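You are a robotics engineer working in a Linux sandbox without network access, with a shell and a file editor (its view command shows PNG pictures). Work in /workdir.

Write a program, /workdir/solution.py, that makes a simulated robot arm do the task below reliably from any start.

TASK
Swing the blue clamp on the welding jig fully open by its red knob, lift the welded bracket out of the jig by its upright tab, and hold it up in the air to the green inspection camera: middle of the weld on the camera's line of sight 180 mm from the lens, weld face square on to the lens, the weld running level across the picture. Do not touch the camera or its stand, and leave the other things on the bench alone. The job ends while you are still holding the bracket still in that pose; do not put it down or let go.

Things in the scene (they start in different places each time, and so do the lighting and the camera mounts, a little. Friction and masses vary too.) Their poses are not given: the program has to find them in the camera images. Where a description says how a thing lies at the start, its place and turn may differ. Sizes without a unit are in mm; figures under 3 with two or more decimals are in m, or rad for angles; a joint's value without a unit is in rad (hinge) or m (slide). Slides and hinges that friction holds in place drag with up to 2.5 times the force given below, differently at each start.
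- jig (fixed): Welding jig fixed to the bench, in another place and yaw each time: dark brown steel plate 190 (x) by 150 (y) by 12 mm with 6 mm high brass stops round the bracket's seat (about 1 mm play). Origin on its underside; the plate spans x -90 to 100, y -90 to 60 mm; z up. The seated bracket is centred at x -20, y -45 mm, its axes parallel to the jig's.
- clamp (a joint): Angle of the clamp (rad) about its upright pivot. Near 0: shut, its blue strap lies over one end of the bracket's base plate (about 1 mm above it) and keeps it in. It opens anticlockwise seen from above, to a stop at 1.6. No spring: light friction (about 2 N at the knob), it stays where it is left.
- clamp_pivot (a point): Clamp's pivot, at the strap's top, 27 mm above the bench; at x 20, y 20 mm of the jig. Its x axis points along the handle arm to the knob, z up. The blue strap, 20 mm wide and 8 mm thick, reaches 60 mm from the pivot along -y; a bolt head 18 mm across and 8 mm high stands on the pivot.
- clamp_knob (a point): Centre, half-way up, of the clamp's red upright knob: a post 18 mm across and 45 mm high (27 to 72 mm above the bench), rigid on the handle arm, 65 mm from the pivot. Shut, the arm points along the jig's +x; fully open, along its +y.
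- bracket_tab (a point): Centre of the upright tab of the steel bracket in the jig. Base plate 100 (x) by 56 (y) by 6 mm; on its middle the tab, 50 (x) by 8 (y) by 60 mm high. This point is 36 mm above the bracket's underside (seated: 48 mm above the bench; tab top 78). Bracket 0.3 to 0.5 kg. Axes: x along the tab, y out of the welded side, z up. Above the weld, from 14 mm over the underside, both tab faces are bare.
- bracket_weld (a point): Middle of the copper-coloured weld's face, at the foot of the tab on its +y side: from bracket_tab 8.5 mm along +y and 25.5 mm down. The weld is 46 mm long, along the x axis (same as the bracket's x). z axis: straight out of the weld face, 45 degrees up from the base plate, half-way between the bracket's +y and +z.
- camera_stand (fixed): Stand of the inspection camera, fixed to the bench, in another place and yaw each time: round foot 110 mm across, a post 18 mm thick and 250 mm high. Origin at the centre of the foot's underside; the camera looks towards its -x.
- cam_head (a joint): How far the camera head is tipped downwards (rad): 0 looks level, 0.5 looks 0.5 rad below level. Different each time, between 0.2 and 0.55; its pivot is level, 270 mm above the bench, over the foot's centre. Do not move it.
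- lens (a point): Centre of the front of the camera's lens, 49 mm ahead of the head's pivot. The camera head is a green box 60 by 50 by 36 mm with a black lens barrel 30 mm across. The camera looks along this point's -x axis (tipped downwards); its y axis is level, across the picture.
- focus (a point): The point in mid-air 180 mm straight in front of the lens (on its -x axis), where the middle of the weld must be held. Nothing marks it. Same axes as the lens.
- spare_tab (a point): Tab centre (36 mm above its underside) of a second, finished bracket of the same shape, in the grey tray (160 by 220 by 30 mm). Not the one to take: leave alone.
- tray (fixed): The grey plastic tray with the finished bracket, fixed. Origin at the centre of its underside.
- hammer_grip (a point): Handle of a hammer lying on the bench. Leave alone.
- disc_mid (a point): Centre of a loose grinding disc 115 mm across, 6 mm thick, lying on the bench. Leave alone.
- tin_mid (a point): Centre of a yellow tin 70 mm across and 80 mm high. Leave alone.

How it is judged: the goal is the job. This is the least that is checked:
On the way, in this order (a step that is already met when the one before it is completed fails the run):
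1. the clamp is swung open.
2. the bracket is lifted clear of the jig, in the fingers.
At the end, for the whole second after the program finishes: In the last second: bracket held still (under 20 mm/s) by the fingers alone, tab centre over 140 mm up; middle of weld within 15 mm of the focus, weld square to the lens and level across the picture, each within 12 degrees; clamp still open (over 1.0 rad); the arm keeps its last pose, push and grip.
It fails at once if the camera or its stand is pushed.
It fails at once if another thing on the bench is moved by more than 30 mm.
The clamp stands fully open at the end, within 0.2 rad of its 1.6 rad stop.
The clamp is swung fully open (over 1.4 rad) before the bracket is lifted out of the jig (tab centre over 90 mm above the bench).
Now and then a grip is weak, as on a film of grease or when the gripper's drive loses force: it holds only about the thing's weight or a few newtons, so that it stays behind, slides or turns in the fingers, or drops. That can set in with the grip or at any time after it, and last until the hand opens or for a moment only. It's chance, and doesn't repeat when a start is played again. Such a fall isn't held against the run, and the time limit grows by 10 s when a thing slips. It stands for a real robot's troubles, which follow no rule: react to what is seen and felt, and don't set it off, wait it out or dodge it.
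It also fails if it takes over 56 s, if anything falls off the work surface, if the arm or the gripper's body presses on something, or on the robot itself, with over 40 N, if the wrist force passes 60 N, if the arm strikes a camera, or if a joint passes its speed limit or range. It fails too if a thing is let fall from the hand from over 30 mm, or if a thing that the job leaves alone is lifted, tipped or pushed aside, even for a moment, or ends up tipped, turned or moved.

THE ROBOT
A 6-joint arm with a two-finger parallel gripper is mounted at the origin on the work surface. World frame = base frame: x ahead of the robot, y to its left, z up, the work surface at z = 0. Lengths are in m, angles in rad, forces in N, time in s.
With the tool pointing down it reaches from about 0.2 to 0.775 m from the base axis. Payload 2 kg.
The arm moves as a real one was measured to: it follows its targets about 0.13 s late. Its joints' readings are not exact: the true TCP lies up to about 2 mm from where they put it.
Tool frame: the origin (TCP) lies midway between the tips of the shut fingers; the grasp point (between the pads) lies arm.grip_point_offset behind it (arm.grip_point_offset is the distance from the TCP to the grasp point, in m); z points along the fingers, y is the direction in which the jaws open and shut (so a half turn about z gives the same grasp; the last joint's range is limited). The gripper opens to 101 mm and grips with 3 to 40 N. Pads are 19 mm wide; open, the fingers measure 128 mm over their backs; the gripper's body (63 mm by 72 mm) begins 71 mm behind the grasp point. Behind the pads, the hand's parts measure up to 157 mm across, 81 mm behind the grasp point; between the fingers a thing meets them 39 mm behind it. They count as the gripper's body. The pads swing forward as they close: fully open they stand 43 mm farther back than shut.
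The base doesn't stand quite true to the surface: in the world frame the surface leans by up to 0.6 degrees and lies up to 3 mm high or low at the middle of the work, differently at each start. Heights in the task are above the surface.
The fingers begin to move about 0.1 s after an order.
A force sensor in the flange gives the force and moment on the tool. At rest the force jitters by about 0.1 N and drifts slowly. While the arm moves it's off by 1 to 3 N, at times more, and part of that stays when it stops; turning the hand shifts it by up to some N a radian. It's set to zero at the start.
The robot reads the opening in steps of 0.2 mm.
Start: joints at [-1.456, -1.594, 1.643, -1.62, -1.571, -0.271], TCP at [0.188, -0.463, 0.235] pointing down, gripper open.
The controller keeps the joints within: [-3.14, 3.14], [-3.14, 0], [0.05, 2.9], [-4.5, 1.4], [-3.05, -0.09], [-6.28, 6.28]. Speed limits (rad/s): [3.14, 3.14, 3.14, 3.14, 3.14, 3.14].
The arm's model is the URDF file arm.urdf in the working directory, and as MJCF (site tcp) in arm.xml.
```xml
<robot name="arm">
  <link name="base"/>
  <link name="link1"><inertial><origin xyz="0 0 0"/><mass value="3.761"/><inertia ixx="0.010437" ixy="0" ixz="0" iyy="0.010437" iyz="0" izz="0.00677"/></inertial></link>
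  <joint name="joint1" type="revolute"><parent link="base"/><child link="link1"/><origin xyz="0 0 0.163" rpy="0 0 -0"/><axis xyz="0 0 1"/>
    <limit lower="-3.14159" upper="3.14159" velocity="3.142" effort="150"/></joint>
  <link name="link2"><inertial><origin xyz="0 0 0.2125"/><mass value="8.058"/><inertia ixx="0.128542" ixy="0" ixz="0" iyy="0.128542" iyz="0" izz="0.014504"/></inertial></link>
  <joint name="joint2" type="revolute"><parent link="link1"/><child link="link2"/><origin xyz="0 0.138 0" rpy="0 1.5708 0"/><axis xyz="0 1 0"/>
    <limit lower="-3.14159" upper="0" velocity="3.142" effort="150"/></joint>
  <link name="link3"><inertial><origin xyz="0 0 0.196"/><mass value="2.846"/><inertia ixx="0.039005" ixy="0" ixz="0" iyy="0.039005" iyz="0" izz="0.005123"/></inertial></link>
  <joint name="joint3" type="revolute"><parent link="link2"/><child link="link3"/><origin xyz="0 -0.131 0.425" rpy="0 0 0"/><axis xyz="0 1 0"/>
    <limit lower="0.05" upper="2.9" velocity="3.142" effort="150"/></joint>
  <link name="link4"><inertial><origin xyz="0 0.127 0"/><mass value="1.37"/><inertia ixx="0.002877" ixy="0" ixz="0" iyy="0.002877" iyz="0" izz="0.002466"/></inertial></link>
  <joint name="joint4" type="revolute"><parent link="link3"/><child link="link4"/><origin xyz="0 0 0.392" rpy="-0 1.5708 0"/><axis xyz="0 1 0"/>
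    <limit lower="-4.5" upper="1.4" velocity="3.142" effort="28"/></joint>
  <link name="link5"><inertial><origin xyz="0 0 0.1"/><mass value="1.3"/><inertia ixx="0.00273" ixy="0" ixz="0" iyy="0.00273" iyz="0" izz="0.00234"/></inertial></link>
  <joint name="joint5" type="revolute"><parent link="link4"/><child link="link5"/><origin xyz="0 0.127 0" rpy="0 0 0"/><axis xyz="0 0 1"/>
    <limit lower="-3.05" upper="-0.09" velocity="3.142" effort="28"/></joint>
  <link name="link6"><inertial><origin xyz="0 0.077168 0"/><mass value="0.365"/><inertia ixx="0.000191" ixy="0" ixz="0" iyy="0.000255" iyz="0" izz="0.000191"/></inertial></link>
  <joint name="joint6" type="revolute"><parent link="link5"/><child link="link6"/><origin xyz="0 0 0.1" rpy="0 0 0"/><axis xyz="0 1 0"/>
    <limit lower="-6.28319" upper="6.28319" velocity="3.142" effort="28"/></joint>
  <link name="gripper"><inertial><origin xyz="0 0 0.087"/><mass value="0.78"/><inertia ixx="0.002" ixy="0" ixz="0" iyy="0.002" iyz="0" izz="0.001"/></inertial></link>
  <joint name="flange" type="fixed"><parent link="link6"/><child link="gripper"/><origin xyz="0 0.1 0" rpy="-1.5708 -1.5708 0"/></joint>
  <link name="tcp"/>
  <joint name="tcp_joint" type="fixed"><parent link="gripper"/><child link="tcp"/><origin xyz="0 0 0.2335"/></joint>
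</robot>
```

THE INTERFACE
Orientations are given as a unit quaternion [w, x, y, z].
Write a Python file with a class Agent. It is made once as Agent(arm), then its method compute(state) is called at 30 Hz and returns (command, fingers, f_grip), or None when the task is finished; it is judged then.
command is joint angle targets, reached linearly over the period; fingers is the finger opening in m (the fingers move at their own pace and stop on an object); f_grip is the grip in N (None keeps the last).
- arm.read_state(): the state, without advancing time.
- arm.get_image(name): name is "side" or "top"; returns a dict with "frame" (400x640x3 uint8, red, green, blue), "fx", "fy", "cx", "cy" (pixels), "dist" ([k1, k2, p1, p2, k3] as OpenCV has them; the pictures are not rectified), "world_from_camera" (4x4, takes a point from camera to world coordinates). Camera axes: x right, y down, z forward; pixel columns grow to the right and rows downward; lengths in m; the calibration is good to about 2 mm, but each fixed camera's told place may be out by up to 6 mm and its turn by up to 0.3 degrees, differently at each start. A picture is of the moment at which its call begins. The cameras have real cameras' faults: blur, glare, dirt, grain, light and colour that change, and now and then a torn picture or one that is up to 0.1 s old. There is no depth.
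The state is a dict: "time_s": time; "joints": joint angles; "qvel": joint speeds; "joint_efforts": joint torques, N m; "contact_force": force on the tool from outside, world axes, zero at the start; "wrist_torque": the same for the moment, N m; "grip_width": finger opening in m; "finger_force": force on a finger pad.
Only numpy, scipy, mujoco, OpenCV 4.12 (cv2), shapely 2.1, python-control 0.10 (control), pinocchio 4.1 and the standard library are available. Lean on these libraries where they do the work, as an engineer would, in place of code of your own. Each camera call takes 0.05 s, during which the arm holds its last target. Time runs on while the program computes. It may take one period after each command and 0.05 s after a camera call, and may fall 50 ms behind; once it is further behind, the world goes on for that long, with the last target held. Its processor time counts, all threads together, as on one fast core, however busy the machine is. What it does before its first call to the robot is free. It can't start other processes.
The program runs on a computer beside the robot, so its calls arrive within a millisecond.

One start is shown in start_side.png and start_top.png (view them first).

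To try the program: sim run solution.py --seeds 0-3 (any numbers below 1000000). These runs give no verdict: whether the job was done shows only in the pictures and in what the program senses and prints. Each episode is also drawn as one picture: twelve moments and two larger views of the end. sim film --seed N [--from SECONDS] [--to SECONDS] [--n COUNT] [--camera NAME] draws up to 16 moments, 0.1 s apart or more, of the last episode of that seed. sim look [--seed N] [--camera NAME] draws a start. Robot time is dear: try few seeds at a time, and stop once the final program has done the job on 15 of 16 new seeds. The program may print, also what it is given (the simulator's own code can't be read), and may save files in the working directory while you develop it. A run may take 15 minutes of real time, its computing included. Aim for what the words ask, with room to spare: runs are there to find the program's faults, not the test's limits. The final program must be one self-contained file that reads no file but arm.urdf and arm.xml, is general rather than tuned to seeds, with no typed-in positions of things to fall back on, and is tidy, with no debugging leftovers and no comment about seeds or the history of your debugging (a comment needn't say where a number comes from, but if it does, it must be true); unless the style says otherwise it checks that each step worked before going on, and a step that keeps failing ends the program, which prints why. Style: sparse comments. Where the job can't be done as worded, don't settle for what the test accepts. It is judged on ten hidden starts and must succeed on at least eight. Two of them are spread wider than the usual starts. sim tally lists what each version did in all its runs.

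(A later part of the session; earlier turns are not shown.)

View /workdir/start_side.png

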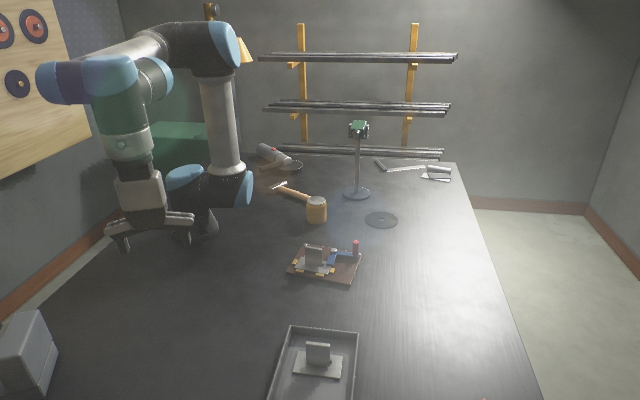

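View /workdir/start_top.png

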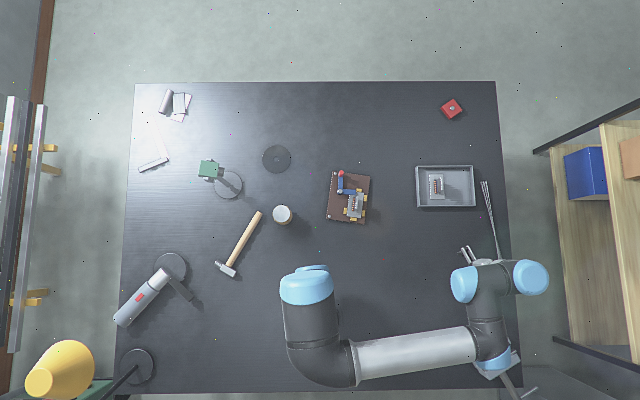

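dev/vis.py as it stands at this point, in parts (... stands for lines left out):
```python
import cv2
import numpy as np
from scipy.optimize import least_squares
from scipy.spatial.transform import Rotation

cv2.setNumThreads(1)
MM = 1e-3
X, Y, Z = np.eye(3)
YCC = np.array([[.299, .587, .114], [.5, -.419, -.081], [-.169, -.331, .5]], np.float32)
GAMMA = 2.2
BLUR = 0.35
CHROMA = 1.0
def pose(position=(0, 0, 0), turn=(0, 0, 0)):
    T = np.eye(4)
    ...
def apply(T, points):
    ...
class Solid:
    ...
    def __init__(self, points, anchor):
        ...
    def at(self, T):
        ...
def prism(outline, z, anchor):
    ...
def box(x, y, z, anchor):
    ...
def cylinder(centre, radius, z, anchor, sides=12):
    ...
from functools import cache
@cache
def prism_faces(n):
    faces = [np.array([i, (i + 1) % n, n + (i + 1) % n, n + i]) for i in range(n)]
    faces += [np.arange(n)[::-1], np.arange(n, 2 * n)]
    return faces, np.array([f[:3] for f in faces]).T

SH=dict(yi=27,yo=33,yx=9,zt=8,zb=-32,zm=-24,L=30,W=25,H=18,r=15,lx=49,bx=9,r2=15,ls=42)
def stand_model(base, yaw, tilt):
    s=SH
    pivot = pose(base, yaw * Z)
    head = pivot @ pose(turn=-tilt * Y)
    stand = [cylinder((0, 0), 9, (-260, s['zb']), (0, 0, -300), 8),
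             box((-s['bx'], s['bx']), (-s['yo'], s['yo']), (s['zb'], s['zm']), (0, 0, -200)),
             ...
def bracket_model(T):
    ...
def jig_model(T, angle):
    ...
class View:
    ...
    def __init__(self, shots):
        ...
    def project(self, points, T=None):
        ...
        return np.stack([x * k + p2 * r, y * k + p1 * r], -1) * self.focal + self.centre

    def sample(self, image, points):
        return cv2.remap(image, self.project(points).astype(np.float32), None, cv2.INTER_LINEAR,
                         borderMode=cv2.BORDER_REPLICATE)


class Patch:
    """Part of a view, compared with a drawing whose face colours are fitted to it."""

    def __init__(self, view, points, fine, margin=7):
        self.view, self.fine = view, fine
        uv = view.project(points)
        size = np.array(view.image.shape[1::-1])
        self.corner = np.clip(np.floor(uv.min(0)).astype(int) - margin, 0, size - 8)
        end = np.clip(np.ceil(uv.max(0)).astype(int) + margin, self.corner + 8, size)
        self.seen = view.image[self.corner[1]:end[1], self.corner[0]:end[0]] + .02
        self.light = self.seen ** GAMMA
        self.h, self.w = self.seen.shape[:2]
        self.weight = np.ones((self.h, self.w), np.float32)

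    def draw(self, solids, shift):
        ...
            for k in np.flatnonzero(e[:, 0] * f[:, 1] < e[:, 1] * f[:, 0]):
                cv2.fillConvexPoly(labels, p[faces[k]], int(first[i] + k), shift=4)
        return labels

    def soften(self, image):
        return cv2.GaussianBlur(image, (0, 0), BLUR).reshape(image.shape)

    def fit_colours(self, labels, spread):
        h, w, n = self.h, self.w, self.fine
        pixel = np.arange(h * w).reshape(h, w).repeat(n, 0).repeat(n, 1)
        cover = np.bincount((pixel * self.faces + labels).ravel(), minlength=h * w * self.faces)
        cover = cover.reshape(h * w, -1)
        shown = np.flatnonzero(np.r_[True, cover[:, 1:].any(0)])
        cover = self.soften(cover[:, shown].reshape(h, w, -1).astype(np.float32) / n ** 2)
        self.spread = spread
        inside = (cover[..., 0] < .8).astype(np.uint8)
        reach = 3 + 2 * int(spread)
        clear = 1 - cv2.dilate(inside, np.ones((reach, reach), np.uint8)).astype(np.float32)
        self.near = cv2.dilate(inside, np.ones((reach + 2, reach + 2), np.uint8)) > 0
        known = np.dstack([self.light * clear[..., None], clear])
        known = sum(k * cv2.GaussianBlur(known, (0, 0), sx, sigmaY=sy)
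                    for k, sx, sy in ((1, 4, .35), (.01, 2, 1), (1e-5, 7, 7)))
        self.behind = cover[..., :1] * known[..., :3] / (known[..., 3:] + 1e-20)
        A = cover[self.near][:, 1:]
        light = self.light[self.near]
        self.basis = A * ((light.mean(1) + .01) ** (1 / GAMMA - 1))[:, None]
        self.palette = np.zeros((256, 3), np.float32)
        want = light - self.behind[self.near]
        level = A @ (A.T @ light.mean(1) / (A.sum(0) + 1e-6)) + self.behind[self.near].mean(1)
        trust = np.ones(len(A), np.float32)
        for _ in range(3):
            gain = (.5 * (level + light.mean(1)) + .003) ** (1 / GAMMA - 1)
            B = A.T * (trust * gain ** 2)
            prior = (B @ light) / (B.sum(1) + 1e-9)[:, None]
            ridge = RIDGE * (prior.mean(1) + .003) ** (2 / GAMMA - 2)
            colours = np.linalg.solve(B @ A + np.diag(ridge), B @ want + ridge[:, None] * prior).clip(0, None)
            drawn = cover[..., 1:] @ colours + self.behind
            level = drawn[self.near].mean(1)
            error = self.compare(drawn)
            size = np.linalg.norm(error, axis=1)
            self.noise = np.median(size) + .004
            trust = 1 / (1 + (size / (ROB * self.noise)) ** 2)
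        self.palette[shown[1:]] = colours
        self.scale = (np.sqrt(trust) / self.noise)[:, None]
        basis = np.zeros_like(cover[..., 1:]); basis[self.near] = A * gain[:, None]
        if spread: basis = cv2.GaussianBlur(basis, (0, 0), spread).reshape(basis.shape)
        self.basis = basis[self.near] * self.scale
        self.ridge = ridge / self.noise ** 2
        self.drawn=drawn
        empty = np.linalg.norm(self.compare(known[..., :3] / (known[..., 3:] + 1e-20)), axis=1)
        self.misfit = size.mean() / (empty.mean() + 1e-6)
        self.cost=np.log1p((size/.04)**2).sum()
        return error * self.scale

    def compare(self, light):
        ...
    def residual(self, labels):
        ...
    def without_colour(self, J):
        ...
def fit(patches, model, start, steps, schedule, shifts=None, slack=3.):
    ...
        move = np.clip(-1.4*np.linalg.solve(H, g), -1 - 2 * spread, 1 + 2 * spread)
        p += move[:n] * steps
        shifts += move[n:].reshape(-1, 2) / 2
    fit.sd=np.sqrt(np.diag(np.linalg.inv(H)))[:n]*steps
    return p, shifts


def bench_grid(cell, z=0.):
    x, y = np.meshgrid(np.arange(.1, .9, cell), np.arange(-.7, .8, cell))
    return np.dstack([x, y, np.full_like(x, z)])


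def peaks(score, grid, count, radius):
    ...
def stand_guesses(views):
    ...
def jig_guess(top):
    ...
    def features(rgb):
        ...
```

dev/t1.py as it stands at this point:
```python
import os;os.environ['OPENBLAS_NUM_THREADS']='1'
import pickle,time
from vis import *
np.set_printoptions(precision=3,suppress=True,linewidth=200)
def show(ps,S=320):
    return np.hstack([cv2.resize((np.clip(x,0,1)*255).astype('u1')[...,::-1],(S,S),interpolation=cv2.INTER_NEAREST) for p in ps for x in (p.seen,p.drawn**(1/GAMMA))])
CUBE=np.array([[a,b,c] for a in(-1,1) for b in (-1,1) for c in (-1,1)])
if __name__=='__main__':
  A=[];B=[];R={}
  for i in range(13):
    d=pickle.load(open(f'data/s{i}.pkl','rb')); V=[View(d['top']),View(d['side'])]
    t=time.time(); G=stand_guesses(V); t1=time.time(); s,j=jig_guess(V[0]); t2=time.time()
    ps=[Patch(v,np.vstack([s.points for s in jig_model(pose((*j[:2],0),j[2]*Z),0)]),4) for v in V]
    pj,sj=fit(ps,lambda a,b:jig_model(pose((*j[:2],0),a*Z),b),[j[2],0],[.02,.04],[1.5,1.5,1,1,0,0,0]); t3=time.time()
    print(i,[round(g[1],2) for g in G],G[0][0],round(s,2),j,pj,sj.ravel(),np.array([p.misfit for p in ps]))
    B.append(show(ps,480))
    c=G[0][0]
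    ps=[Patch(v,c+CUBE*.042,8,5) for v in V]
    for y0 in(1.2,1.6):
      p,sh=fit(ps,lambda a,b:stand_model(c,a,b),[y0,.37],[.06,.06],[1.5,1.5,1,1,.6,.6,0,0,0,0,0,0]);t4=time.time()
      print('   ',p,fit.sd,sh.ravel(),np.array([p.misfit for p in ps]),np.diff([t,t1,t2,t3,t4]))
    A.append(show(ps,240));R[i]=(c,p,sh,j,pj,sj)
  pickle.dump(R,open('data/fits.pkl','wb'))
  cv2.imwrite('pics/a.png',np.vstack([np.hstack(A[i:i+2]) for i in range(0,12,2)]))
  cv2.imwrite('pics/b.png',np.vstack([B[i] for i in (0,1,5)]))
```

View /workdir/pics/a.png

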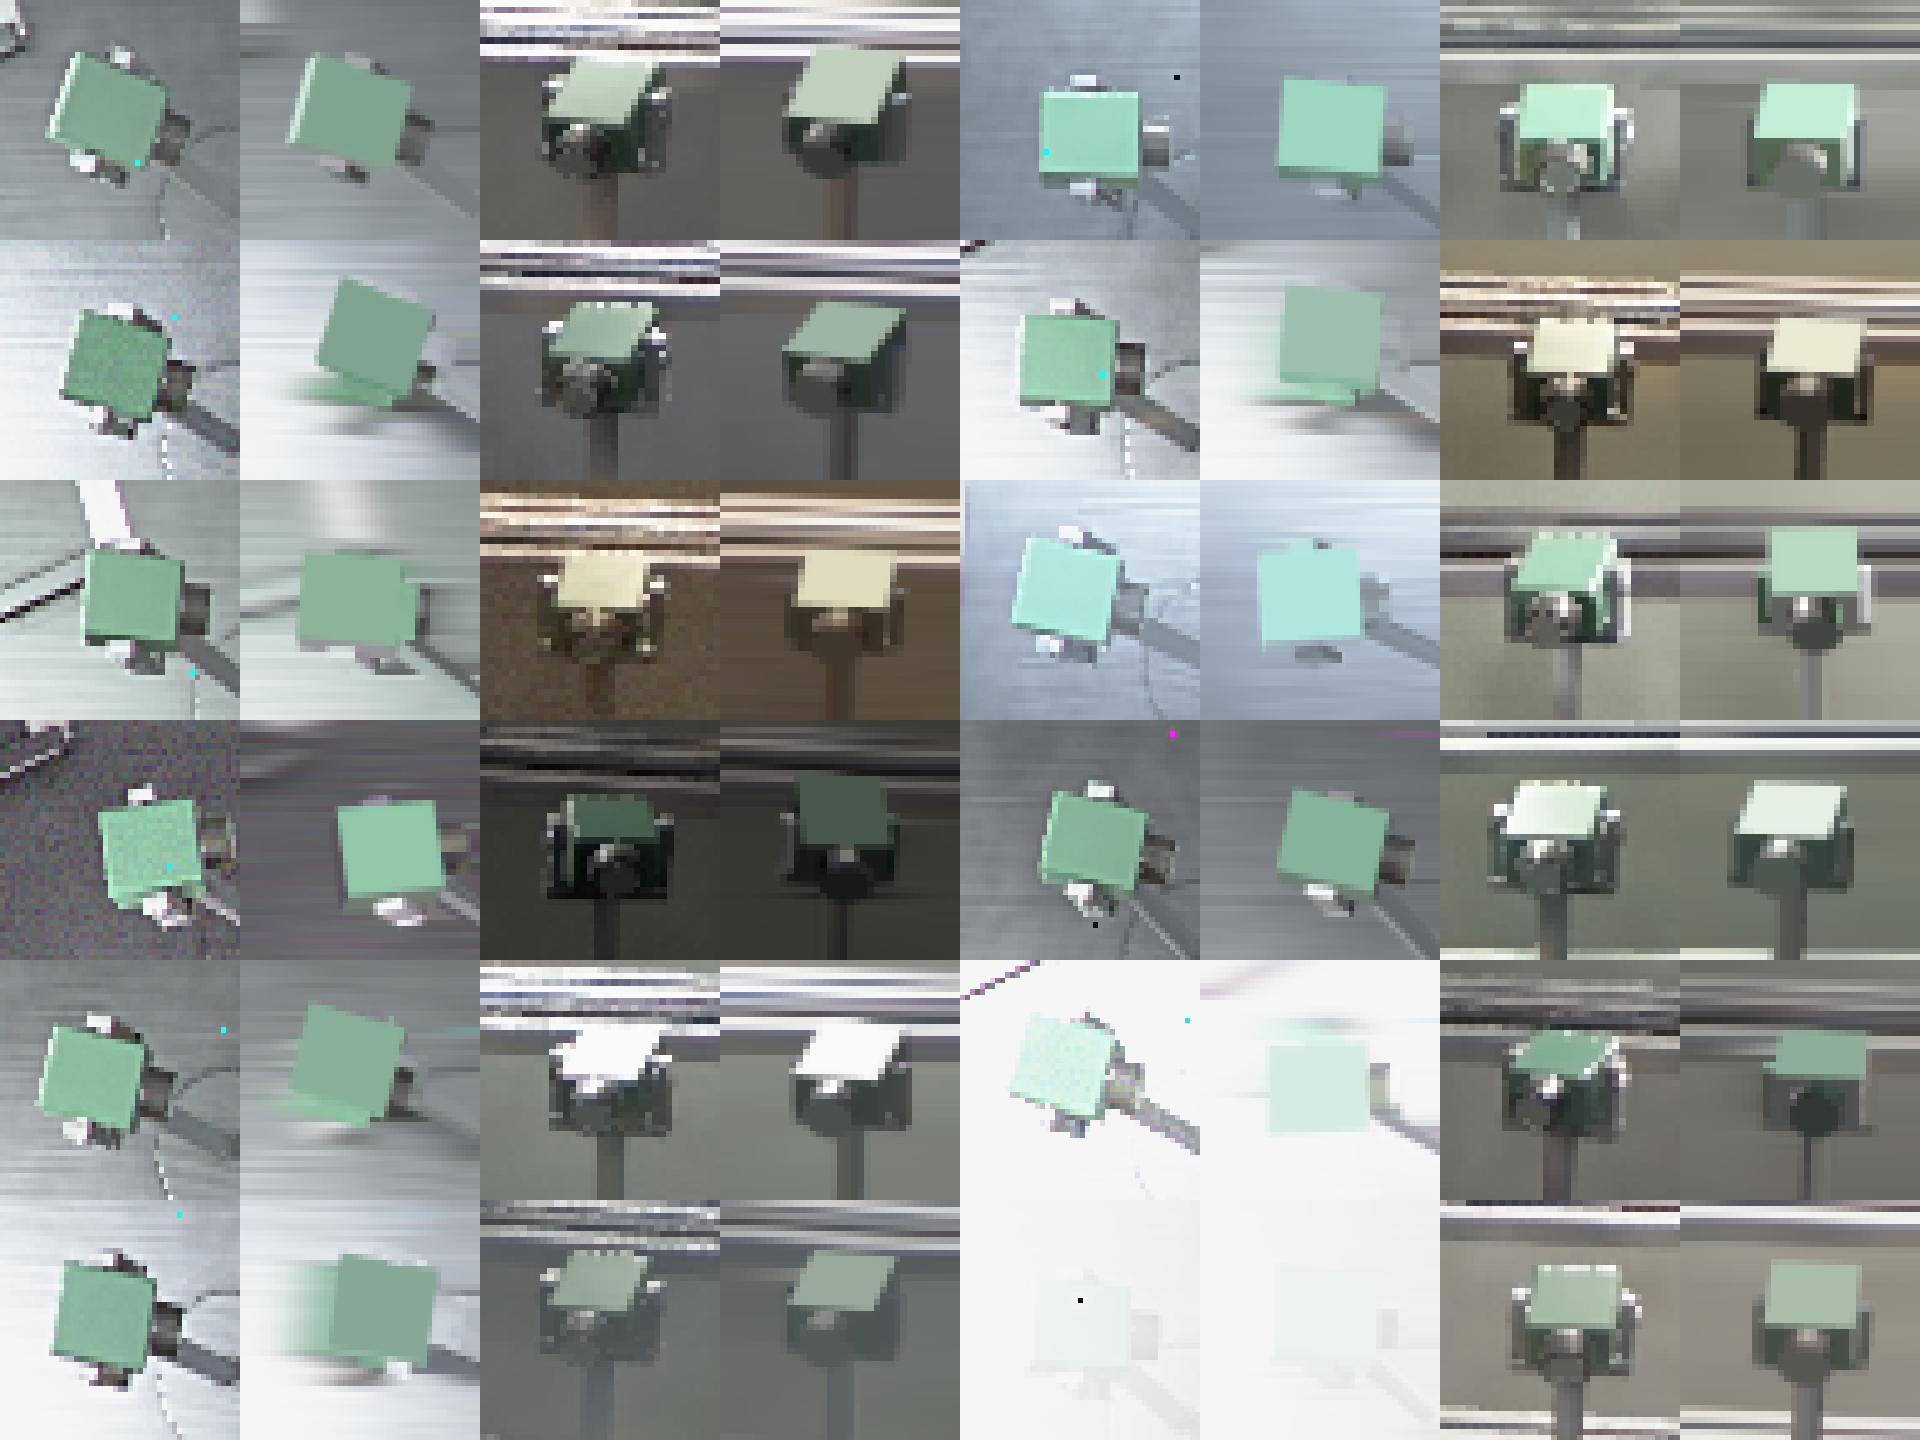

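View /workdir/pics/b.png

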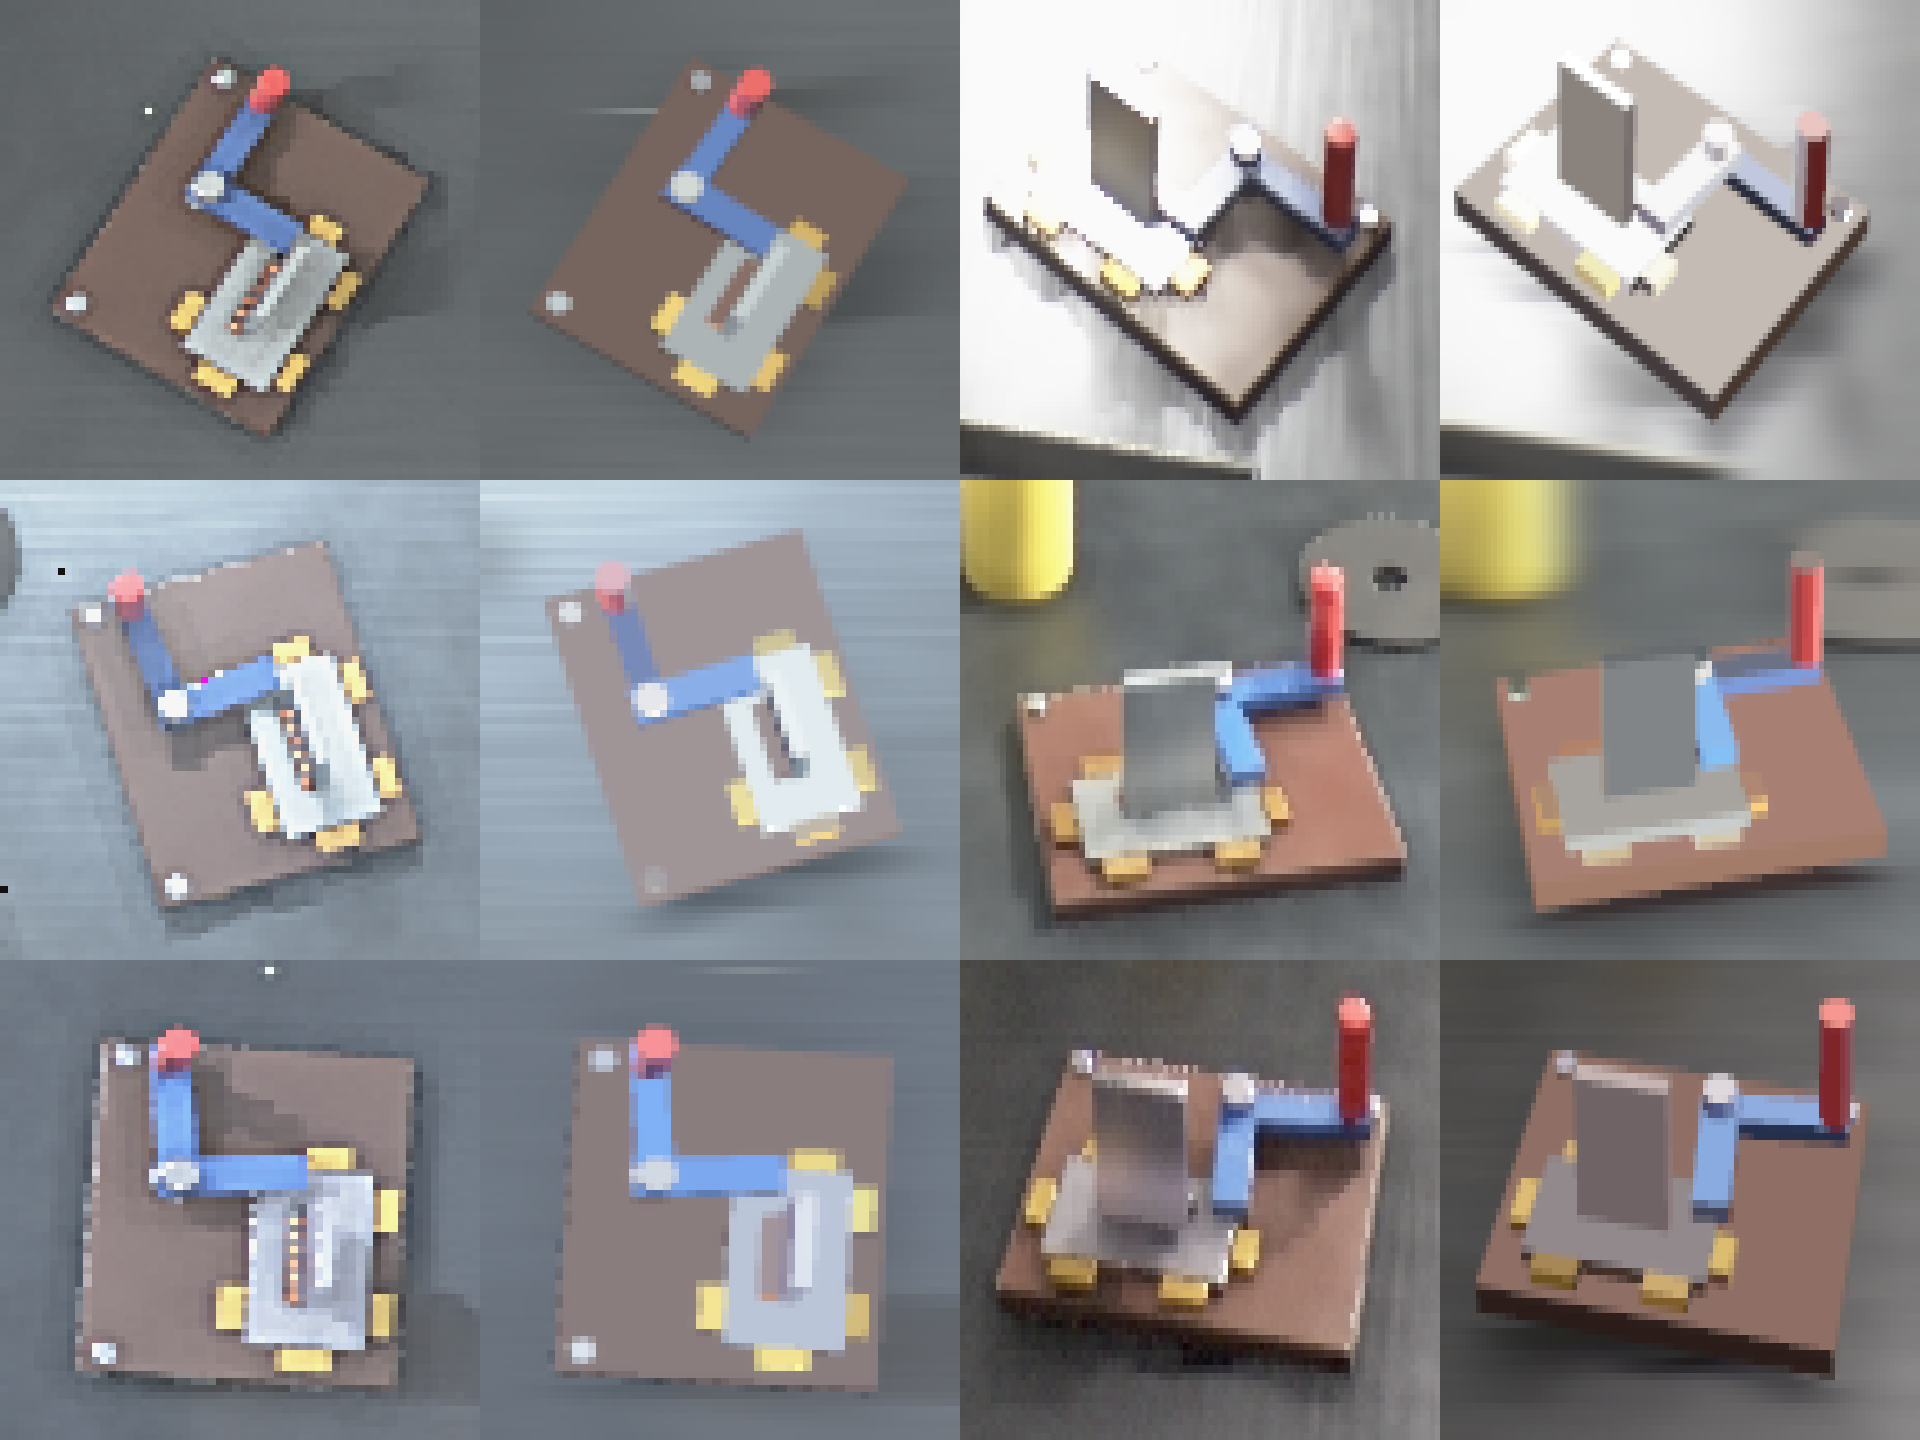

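```bash
cd /workdir; python3 - <<'E'
s=open('dev/vis.py').read()
old=s[s.index("    def fit_colours"):s.index("        self.spread = spread")]
s=s.replace(old,'''    def coverage(self, labels):
        h, w, n = self.h, self.w, self.fine
        pixel = np.arange(h * w).reshape(h, w).repeat(n, 0).repeat(n, 1)
        cover = np.bincount((pixel * self.faces + labels).ravel(), minlength=h * w * self.faces)
        cover = cover.reshape(h * w, -1)
        shown = np.flatnonzero(np.r_[True, cover[:, 1:].any(0)])
        return cover[:, shown].reshape(h, w, -1).astype(np.float32) / n ** 2, shown

    def slide(self, solids, reach):
        """Whole-pixel shift at which the drawing explains the largest share of the edges seen."""
        cover = self.coverage(self.draw(solids, 0))[0][..., 1:]
        cover = cover[reach:-reach, reach:-reach, cover.sum((0, 1)) > 1.5]
        drawn = slopes(cover)
        v, u, k = np.nonzero(np.abs(drawn).max(3) > .05)
        A = drawn[v, u, k]
        seen = sliding_window_view(self.edges, (2 * reach + 1,) * 2, (0, 1))[v, u, k]
        b = A.T @ seen.reshape(len(A), -1)
        score = b * (np.linalg.inv(A.T @ A + .1 * np.eye(A.shape[1], dtype=np.float32)) @ b)
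        _, best, _, at = cv2.minMaxLoc(score.sum(0).reshape(seen.shape[1:]).sum(0))
        return best, np.array(at, float) - reach

    def fit_colours(self, labels, spread):
        cover, shown = self.coverage(labels)
        cover = self.soften(cover)
''')
s=s.replace("        self.weight = np.ones((self.h, self.w), np.float32)\n",'''        edges = slopes(self.seen @ YCC.T * np.float32([1, 2, 2]))
        size = np.sqrt((edges ** 2).sum((2, 3), keepdims=True))
        edges /= size + np.percentile(size, 80) + 1e-4
        self.edges = edges / (np.linalg.norm(edges) + 1e-6)
''')
s=s.replace("class Patch:",'''def slopes(image):
    smooth = cv2.GaussianBlur(image, (0, 0), .7).reshape(image.shape)
    return np.stack(np.gradient(smooth, axis=(0, 1)), 2)


class Patch:''')
s=s.replace("from scipy.opt","from numpy.lib.stride_tricks import sliding_window_view\nfrom scipy.opt")
s=s.replace("def bench_grid",'''def search(patches, model, options, reach):
    """The option, and the pixel shifts, that explain the patches best."""
    found = []
    for option in options:
        solids = model(*option)
        scores, shifts = zip(*(patch.slide(solids, reach) for patch in patches))
        found.append((sum(scores), option, np.array(shifts)))
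    return max(found, key=lambda f: f[0])


def bench_grid''')
s=s.replace("yi=27,yo=33","yi=28,yo=36")
open('dev/vis.py','w').write(s)
s=open('dev/t1.py').read()
s=s[:s.index("    ps=[Patch(v,np.vs")]+'''    ps=[Patch(v,np.vstack([s.points for s in jig_model(pose((*j[:2],0),j[2]*Z),0)]),4,9) for v in V]
    m=lambda a,b:jig_model(pose((*j[:2],0),a*Z),b)
    sc,o,sj=search(ps,m,[(j[2]+a,.03) for a in (-.06,0,.06)],7)
    pj,sj=fit(ps,m,o,[.02,.04],[.7,0,0,0],sj); t3=time.time()
    print(i,round(sc,2),j,pj,sj.ravel(),np.array([p.misfit for p in ps]))
    B.append(show(ps,480))
    c=G[0][0]; m=lambda a,b:stand_model(c,a,b)
    ps=[Patch(v,c+CUBE*.04,3,10) for v in V]
    sc,o,sh0=search(ps,m,[(a,b) for a in np.arange(0,6.28,.2) for b in (.375,)],9)
    sc,o,sh0=search(ps,m,[(o[0]+a,b) for a in np.arange(-.14,.15,.07) for b in (.22,.32,.42,.52)],9)
    ps=[Patch(v,c+CUBE*.04,8,7) for v in V]; t4=time.time()
    p,sh=fit(ps,m,o,[.06,.06],[.6,.6,0,0,0,0,0,0],sh0);t5=time.time()
    print('      ',round(sc,2),np.array(o),sh0.ravel(),p,sh.ravel(),np.array([p.misfit for p in ps]),np.diff([t,t1,t2,t3,t4,t5]))
'''+s[s.index("    A.append"):]
open('dev/t1.py','w').write(s)
E
python3 dev/t1.py
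```

View /workdir/pics/a.png

```text
0 0.96 [ 0.535 -0.215 -0.592] [-0.573  0.004] [-0.782  0.708 -3.313 -1.27 ] [0.409 0.569]
       0.47 [1.27 0.52] [-3. -2.  0. -3.] [1.251 0.541] [-3.188 -2.146  0.366 -3.022] [0.409 0.357] [0.127 0.397 0.538 0.899 0.282]
1 0.95 [0.535 0.025 0.308] [0.276 0.076] [0.01  0.289 2.188 3.386] [0.405 0.277]
       0.58 [1.53 0.32] [1. 2. 0. 2.] [1.562 0.323] [ 0.901  1.979 -0.084  2.204] [0.341 0.349] [0.14  0.409 0.356 0.877 0.268]
2 0.95 [ 0.54  -0.08  -0.142] [-0.126  0.059] [ 0.101  1.161 -0.86  -0.375] [0.374 0.449]
       0.37 [1.4  0.32] [-2.  0. -1. -1.] [1.402 0.296] [-2.727 -0.134 -0.388 -1.173] [0.311 0.344] [0.115 0.384 0.369 0.884 0.283]
3 1.11 [ 0.585 -0.245  0.158] [0.152 0.039] [-0.015  1.178 -1.979  0.479] [0.407 0.462]
       0.55 [1.6  0.32] [-4.  0.  1.  2.] [1.554 0.329] [-4.516 -0.201  1.42   1.192] [0.394 0.275] [0.114 0.381 0.406 0.81  0.261]
4 1.07 [ 0.56  -0.19  -0.142] [-0.154  0.054] [-0.112  0.706 -1.366  0.766] [0.411 0.437]
       0.48 [1.53 0.32] [ 1. -1.  0.  0.] [1.545 0.349] [ 0.59  -1.151 -0.026 -0.399] [0.349 0.312] [0.104 0.361 0.387 0.784 0.267]
5 1.1 [ 0.465 -0.145 -0.142] [-0.086  0.107] [-0.2    1.636 -2.211  0.019] [0.382 0.44 ]
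       0.59 [1.4  0.42] [-4. -2.  0. -3.] [1.42  0.427] [-4.016 -2.443  0.219 -3.288] [0.288 0.307] [0.105 0.36  0.391 0.813 0.268]
6 0.97 [ 0.465 -0.18   0.158] [0.124 0.096] [-0.068  0.175  1.631 -1.762] [0.355 0.563]
       0.52 [1.8  0.22] [6. 1. 1. 0.] [1.796 0.182] [5.963 1.16  0.553 0.494] [0.279 0.347] [0.109 0.375 0.363 0.815 0.274]
7 0.84 [ 0.47  -0.21  -0.742] [-0.763  0.039] [ 0.181  0.372 -1.945 -0.356] [0.397 0.443]
       0.53 [1.47 0.22] [ 2.  0. -2. -1.] [1.448 0.26 ] [ 1.684 -0.119 -1.995 -0.954] [0.316 0.285] [0.113 0.381 0.454 0.86  0.27 ]
8 1.12 [ 0.46  -0.18   0.008] [-0.037  0.001] [ 0.101  0.474 -0.265  0.477] [0.345 0.418]
       0.56 [1.4  0.32] [-7. -1.  1. -1.] [1.411 0.322] [-7.218 -0.719  1.144 -0.866] [0.406 0.225] [0.11  0.364 0.348 0.765 0.268]
9 0.92 [ 0.545 -0.09   0.158] [0.144 0.08 ] [ 0.292  0.557 -4.214  0.397] [0.389 0.48 ]
       0.53 [1.33 0.22] [-5. -4.  0. -1.] [1.31  0.232] [-5.15  -4.294 -0.155 -1.081] [0.356 0.387] [0.106 0.371 0.338 0.78  0.261]
10 0.98 [ 0.49  -0.2   -0.292] [-0.306  0.046] [-0.432  1.32  -3.1   -2.264] [0.423 0.409]
       0.45 [1.47 0.52] [-5. -1.  0. -5.] [1.491 0.564] [-4.949 -0.872  0.337 -5.136] [0.268 0.37 ] [0.116 0.368 0.443 0.787 0.267]
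11 0.95 [ 0.425 -0.24  -0.442] [-0.375  0.028] [-0.581  1.801  0.407 -0.345] [0.45  0.405]
       0.47 [1.6  0.52] [-1.  1.  1. -2.] [1.587 0.481] [-0.983  1.008  1.205 -1.605] [0.479 0.311] [0.112 0.379 0.506 0.893 0.266]
12 0.92 [ 0.535 -0.015 -0.442] [-0.419  0.029] [-0.213  1.341 -3.304 -0.441] [0.433 0.463]
       0.54 [1.6  0.22] [-2. -1. -2.  0.] [1.582 0.191] [-1.405 -0.609 -1.446  0.094] [0.366 0.424] [0.108 0.369 0.381 0.805 0.267]
```

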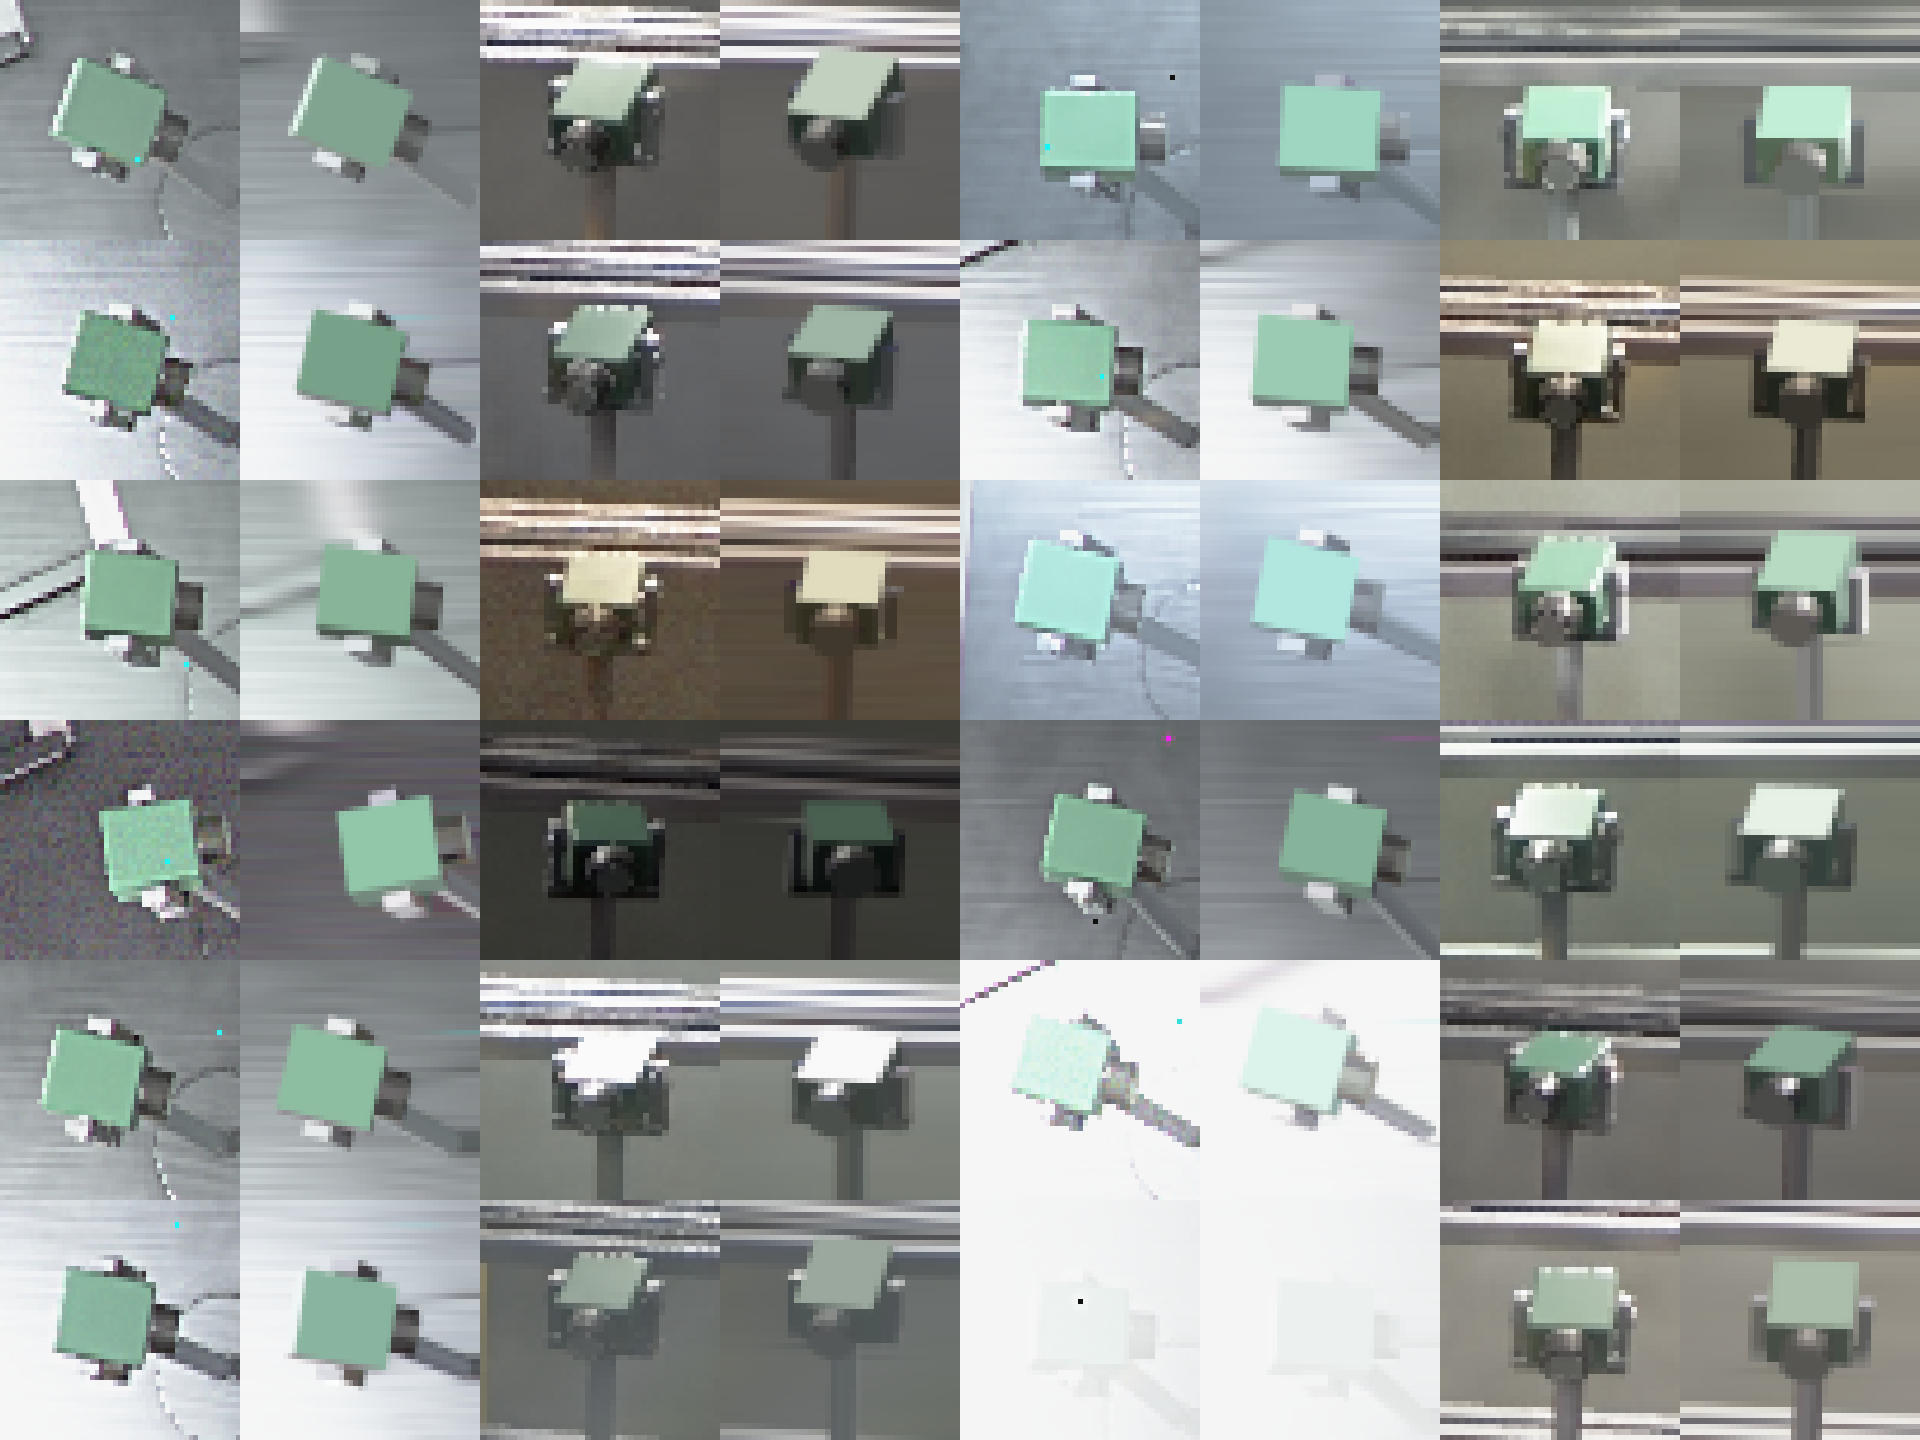

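```bash
cd /workdir; cat > dev/t2.py <<'E'
from t1 import *
import vis,sys
from multiprocessing import Pool
R=pickle.load(open('data/fits.pkl','rb'))
VV={}
for i in R:
    d=pickle.load(open(f'data/s{i}.pkl','rb')); V=[View(d['top']),View(d['side'])]
    c,p,sh=R[i][:3]; uv=np.array([v.project(c) for v in V])+sh
    c=least_squares(lambda c:(np.array([v.project(c) for v in V])-uv).ravel(),c).x
    VV[i]=(V,c,p,uv-[v.project(c) for v in V])
def one(a):
    i,S,keys,g,b=a; vis.GAMMA=g; vis.BLUR=b
    V,c,p,sh=VV[i]; ps=[Patch(v,c+CUBE*.04,10,5) for v in V]
    def m(a,b,*s):
        SH.update(S);SH.update(zip(keys,s)); return stand_model(c,a,b)
    p,sh=fit(ps,m,p,[.06,.06],[0]*8,sh)
    cost=[x.cost for x in ps]
    if keys: p,sh=fit(ps,m,np.r_[p,[S[k] for k in keys]],[.06,.06]+[1.5]*len(keys),[.5,.5,0,0,0],sh)
    return np.r_[cost,p]
if __name__=='__main__':
  for i in VV: print(VV[i][1],VV[i][3].ravel())
  with Pool(4) as P:
    S=dict(SH); S['zt']=10
    keys=['yi','yo','yx','zt','zb','zm','bx','r2','ls']
    for it in range(4):
        r=np.array(P.map(one,[(i,S,keys,2.2,.35) for i in VV]))
        S.update(zip(keys,np.median(r[:,4:],0))); print(r[:,:2].mean(0),{k:round(float(S[k]),1) for k in keys},r[:,4:].std(0))
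    for g,b in [(2.2,.35),(1,.35),(1.6,.35),(3,.35),(2.2,.1),(2.2,.45)]:
        r=np.array(P.map(one,[(i,S,[],g,b) for i in VV])); print(g,b,r[:,:2].mean(0),'\n',r[:,2],'\n',r[:,3])
    keys=['L','W','H','r','lx']
    for g in (1,2.2,3):
        r=np.array(P.map(one,[(i,S,keys,g,.35) for i in VV])); print(g,np.median(r[:,4:],0),r[:,4:].std(0))
E
time python3 dev/t2.py
```

```text
[0.505 0.41  0.281] [-0.078 -0.512 -0.602  0.159]
[0.493 0.392 0.261] [ 0.099  0.537  0.599 -0.184]
[0.441 0.442 0.273] [-0.045 -0.279 -0.333  0.079]
[0.457 0.459 0.26 ] [ 0.029  0.228  0.267 -0.06 ]
[0.516 0.473 0.273] [-0.056 -0.381 -0.449  0.127]
[0.422 0.525 0.283] [-0.115 -0.637 -0.815  0.22 ]
[0.489 0.408 0.272] [ 0.146  1.024  1.207 -0.25 ]
[0.552 0.348 0.277] [-0.074 -0.768 -0.823  0.274]
[0.432 0.476 0.267] [-0.012 -0.076 -0.095  0.022]
[0.467 0.49  0.273] [-0.399 -1.989 -2.433  0.591]
[0.388 0.443 0.288] [-0.019 -0.1   -0.123  0.022]
[0.501 0.347 0.274] [ 0.198  1.129  1.249 -0.336]
[0.429 0.516 0.27 ] [-0.159 -0.989 -1.239  0.332]
[497.312 364.5  ] {'yi': 27.7, 'yo': 35.4, 'yx': 8.2, 'zt': 11.9, 'zb': -31.2, 'zm': -27.0, 'bx': 6.9, 'r2': 14.4, 'ls': 42.0} [0.746 1.131 0.727 2.099 4.855 4.868 3.999 1.492 3.413]
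[477.669 352.302] {'yi': 27.5, 'yo': 35.0, 'yx': 8.1, 'zt': 12.4, 'zb': -31.8, 'zm': -28.1, 'bx': 5.7, 'r2': 12.1, 'ls': 44.1} [0.571 0.603 0.418 1.351 4.144 4.093 2.358 2.034 2.723]
[473.982 349.875] {'yi': 27.7, 'yo': 34.8, 'yx': 8.0, 'zt': 13.1, 'zb': -32.0, 'zm': -28.6, 'bx': 3.6, 'r2': 11.8, 'ls': 46.7} [0.541 0.543 0.475 1.204 4.736 3.869 3.325 1.113 1.654]
[470.663 346.522] {'yi': 27.6, 'yo': 34.8, 'yx': 8.0, 'zt': 13.7, 'zb': -31.9, 'zm': -28.6, 'bx': 2.1, 'r2': 11.6, 'ls': 47.0} [0.555 0.539 0.519 1.126 4.97  3.783 2.598 0.705 1.048]
2.2 0.35 [472.296 347.457] 
 [1.248 1.563 1.36  1.564 1.556 1.43  1.788 1.454 1.417 1.288 1.482 1.573 1.576] 
 [0.549 0.318 0.305 0.326 0.342 0.425 0.176 0.26  0.307 0.235 0.59  0.426 0.201]
1 0.35 [488.781 349.625] 
 [1.244 1.559 1.409 1.534 1.581 1.438 1.79  1.444 1.417 1.306 1.485 1.582 1.583] 
 [0.555 0.31  0.309 0.349 0.35  0.434 0.185 0.275 0.311 0.241 0.596 0.466 0.214]
1.6 0.35 [477.506 345.441] 
 [1.246 1.561 1.388 1.547 1.568 1.434 1.79  1.45  1.412 1.296 1.489 1.577 1.578] 
 [0.551 0.315 0.31  0.335 0.352 0.428 0.181 0.268 0.316 0.241 0.592 0.444 0.206]
3 0.35 [471.869 357.821] 
 [1.253 1.576 1.346 1.57  1.556 1.413 1.79  1.455 1.424 1.287 1.475 1.569 1.576] 
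 [0.541 0.314 0.297 0.318 0.328 0.397 0.165 0.252 0.296 0.225 0.592 0.408 0.195]
2.2 0.1 [468.565 349.987] 
 [1.249 1.564 1.372 1.563 1.555 1.431 1.789 1.454 1.41  1.289 1.483 1.573 1.578] 
 [0.552 0.318 0.303 0.325 0.341 0.425 0.177 0.261 0.311 0.237 0.592 0.429 0.201]
2.2 0.45 [488.553 350.195] 
 [1.249 1.567 1.348 1.566 1.562 1.424 1.789 1.453 1.426 1.283 1.479 1.571 1.573] 
 [0.533 0.314 0.304 0.321 0.34  0.423 0.17  0.257 0.299 0.227 0.586 0.412 0.198]
1 [29.962 24.24  17.245 15.067 49.539] [0.987 0.547 0.832 0.809 2.416]
2.2 [29.618 23.819 17.622 14.816 50.168] [1.008 0.854 1.067 1.081 1.241]
3 [29.517 23.6   17.253 14.632 50.311] [1.002 0.87  1.285 1.015 0.939]

real	0m23.468s
user	1m19.999s
sys	0m0.383s
```

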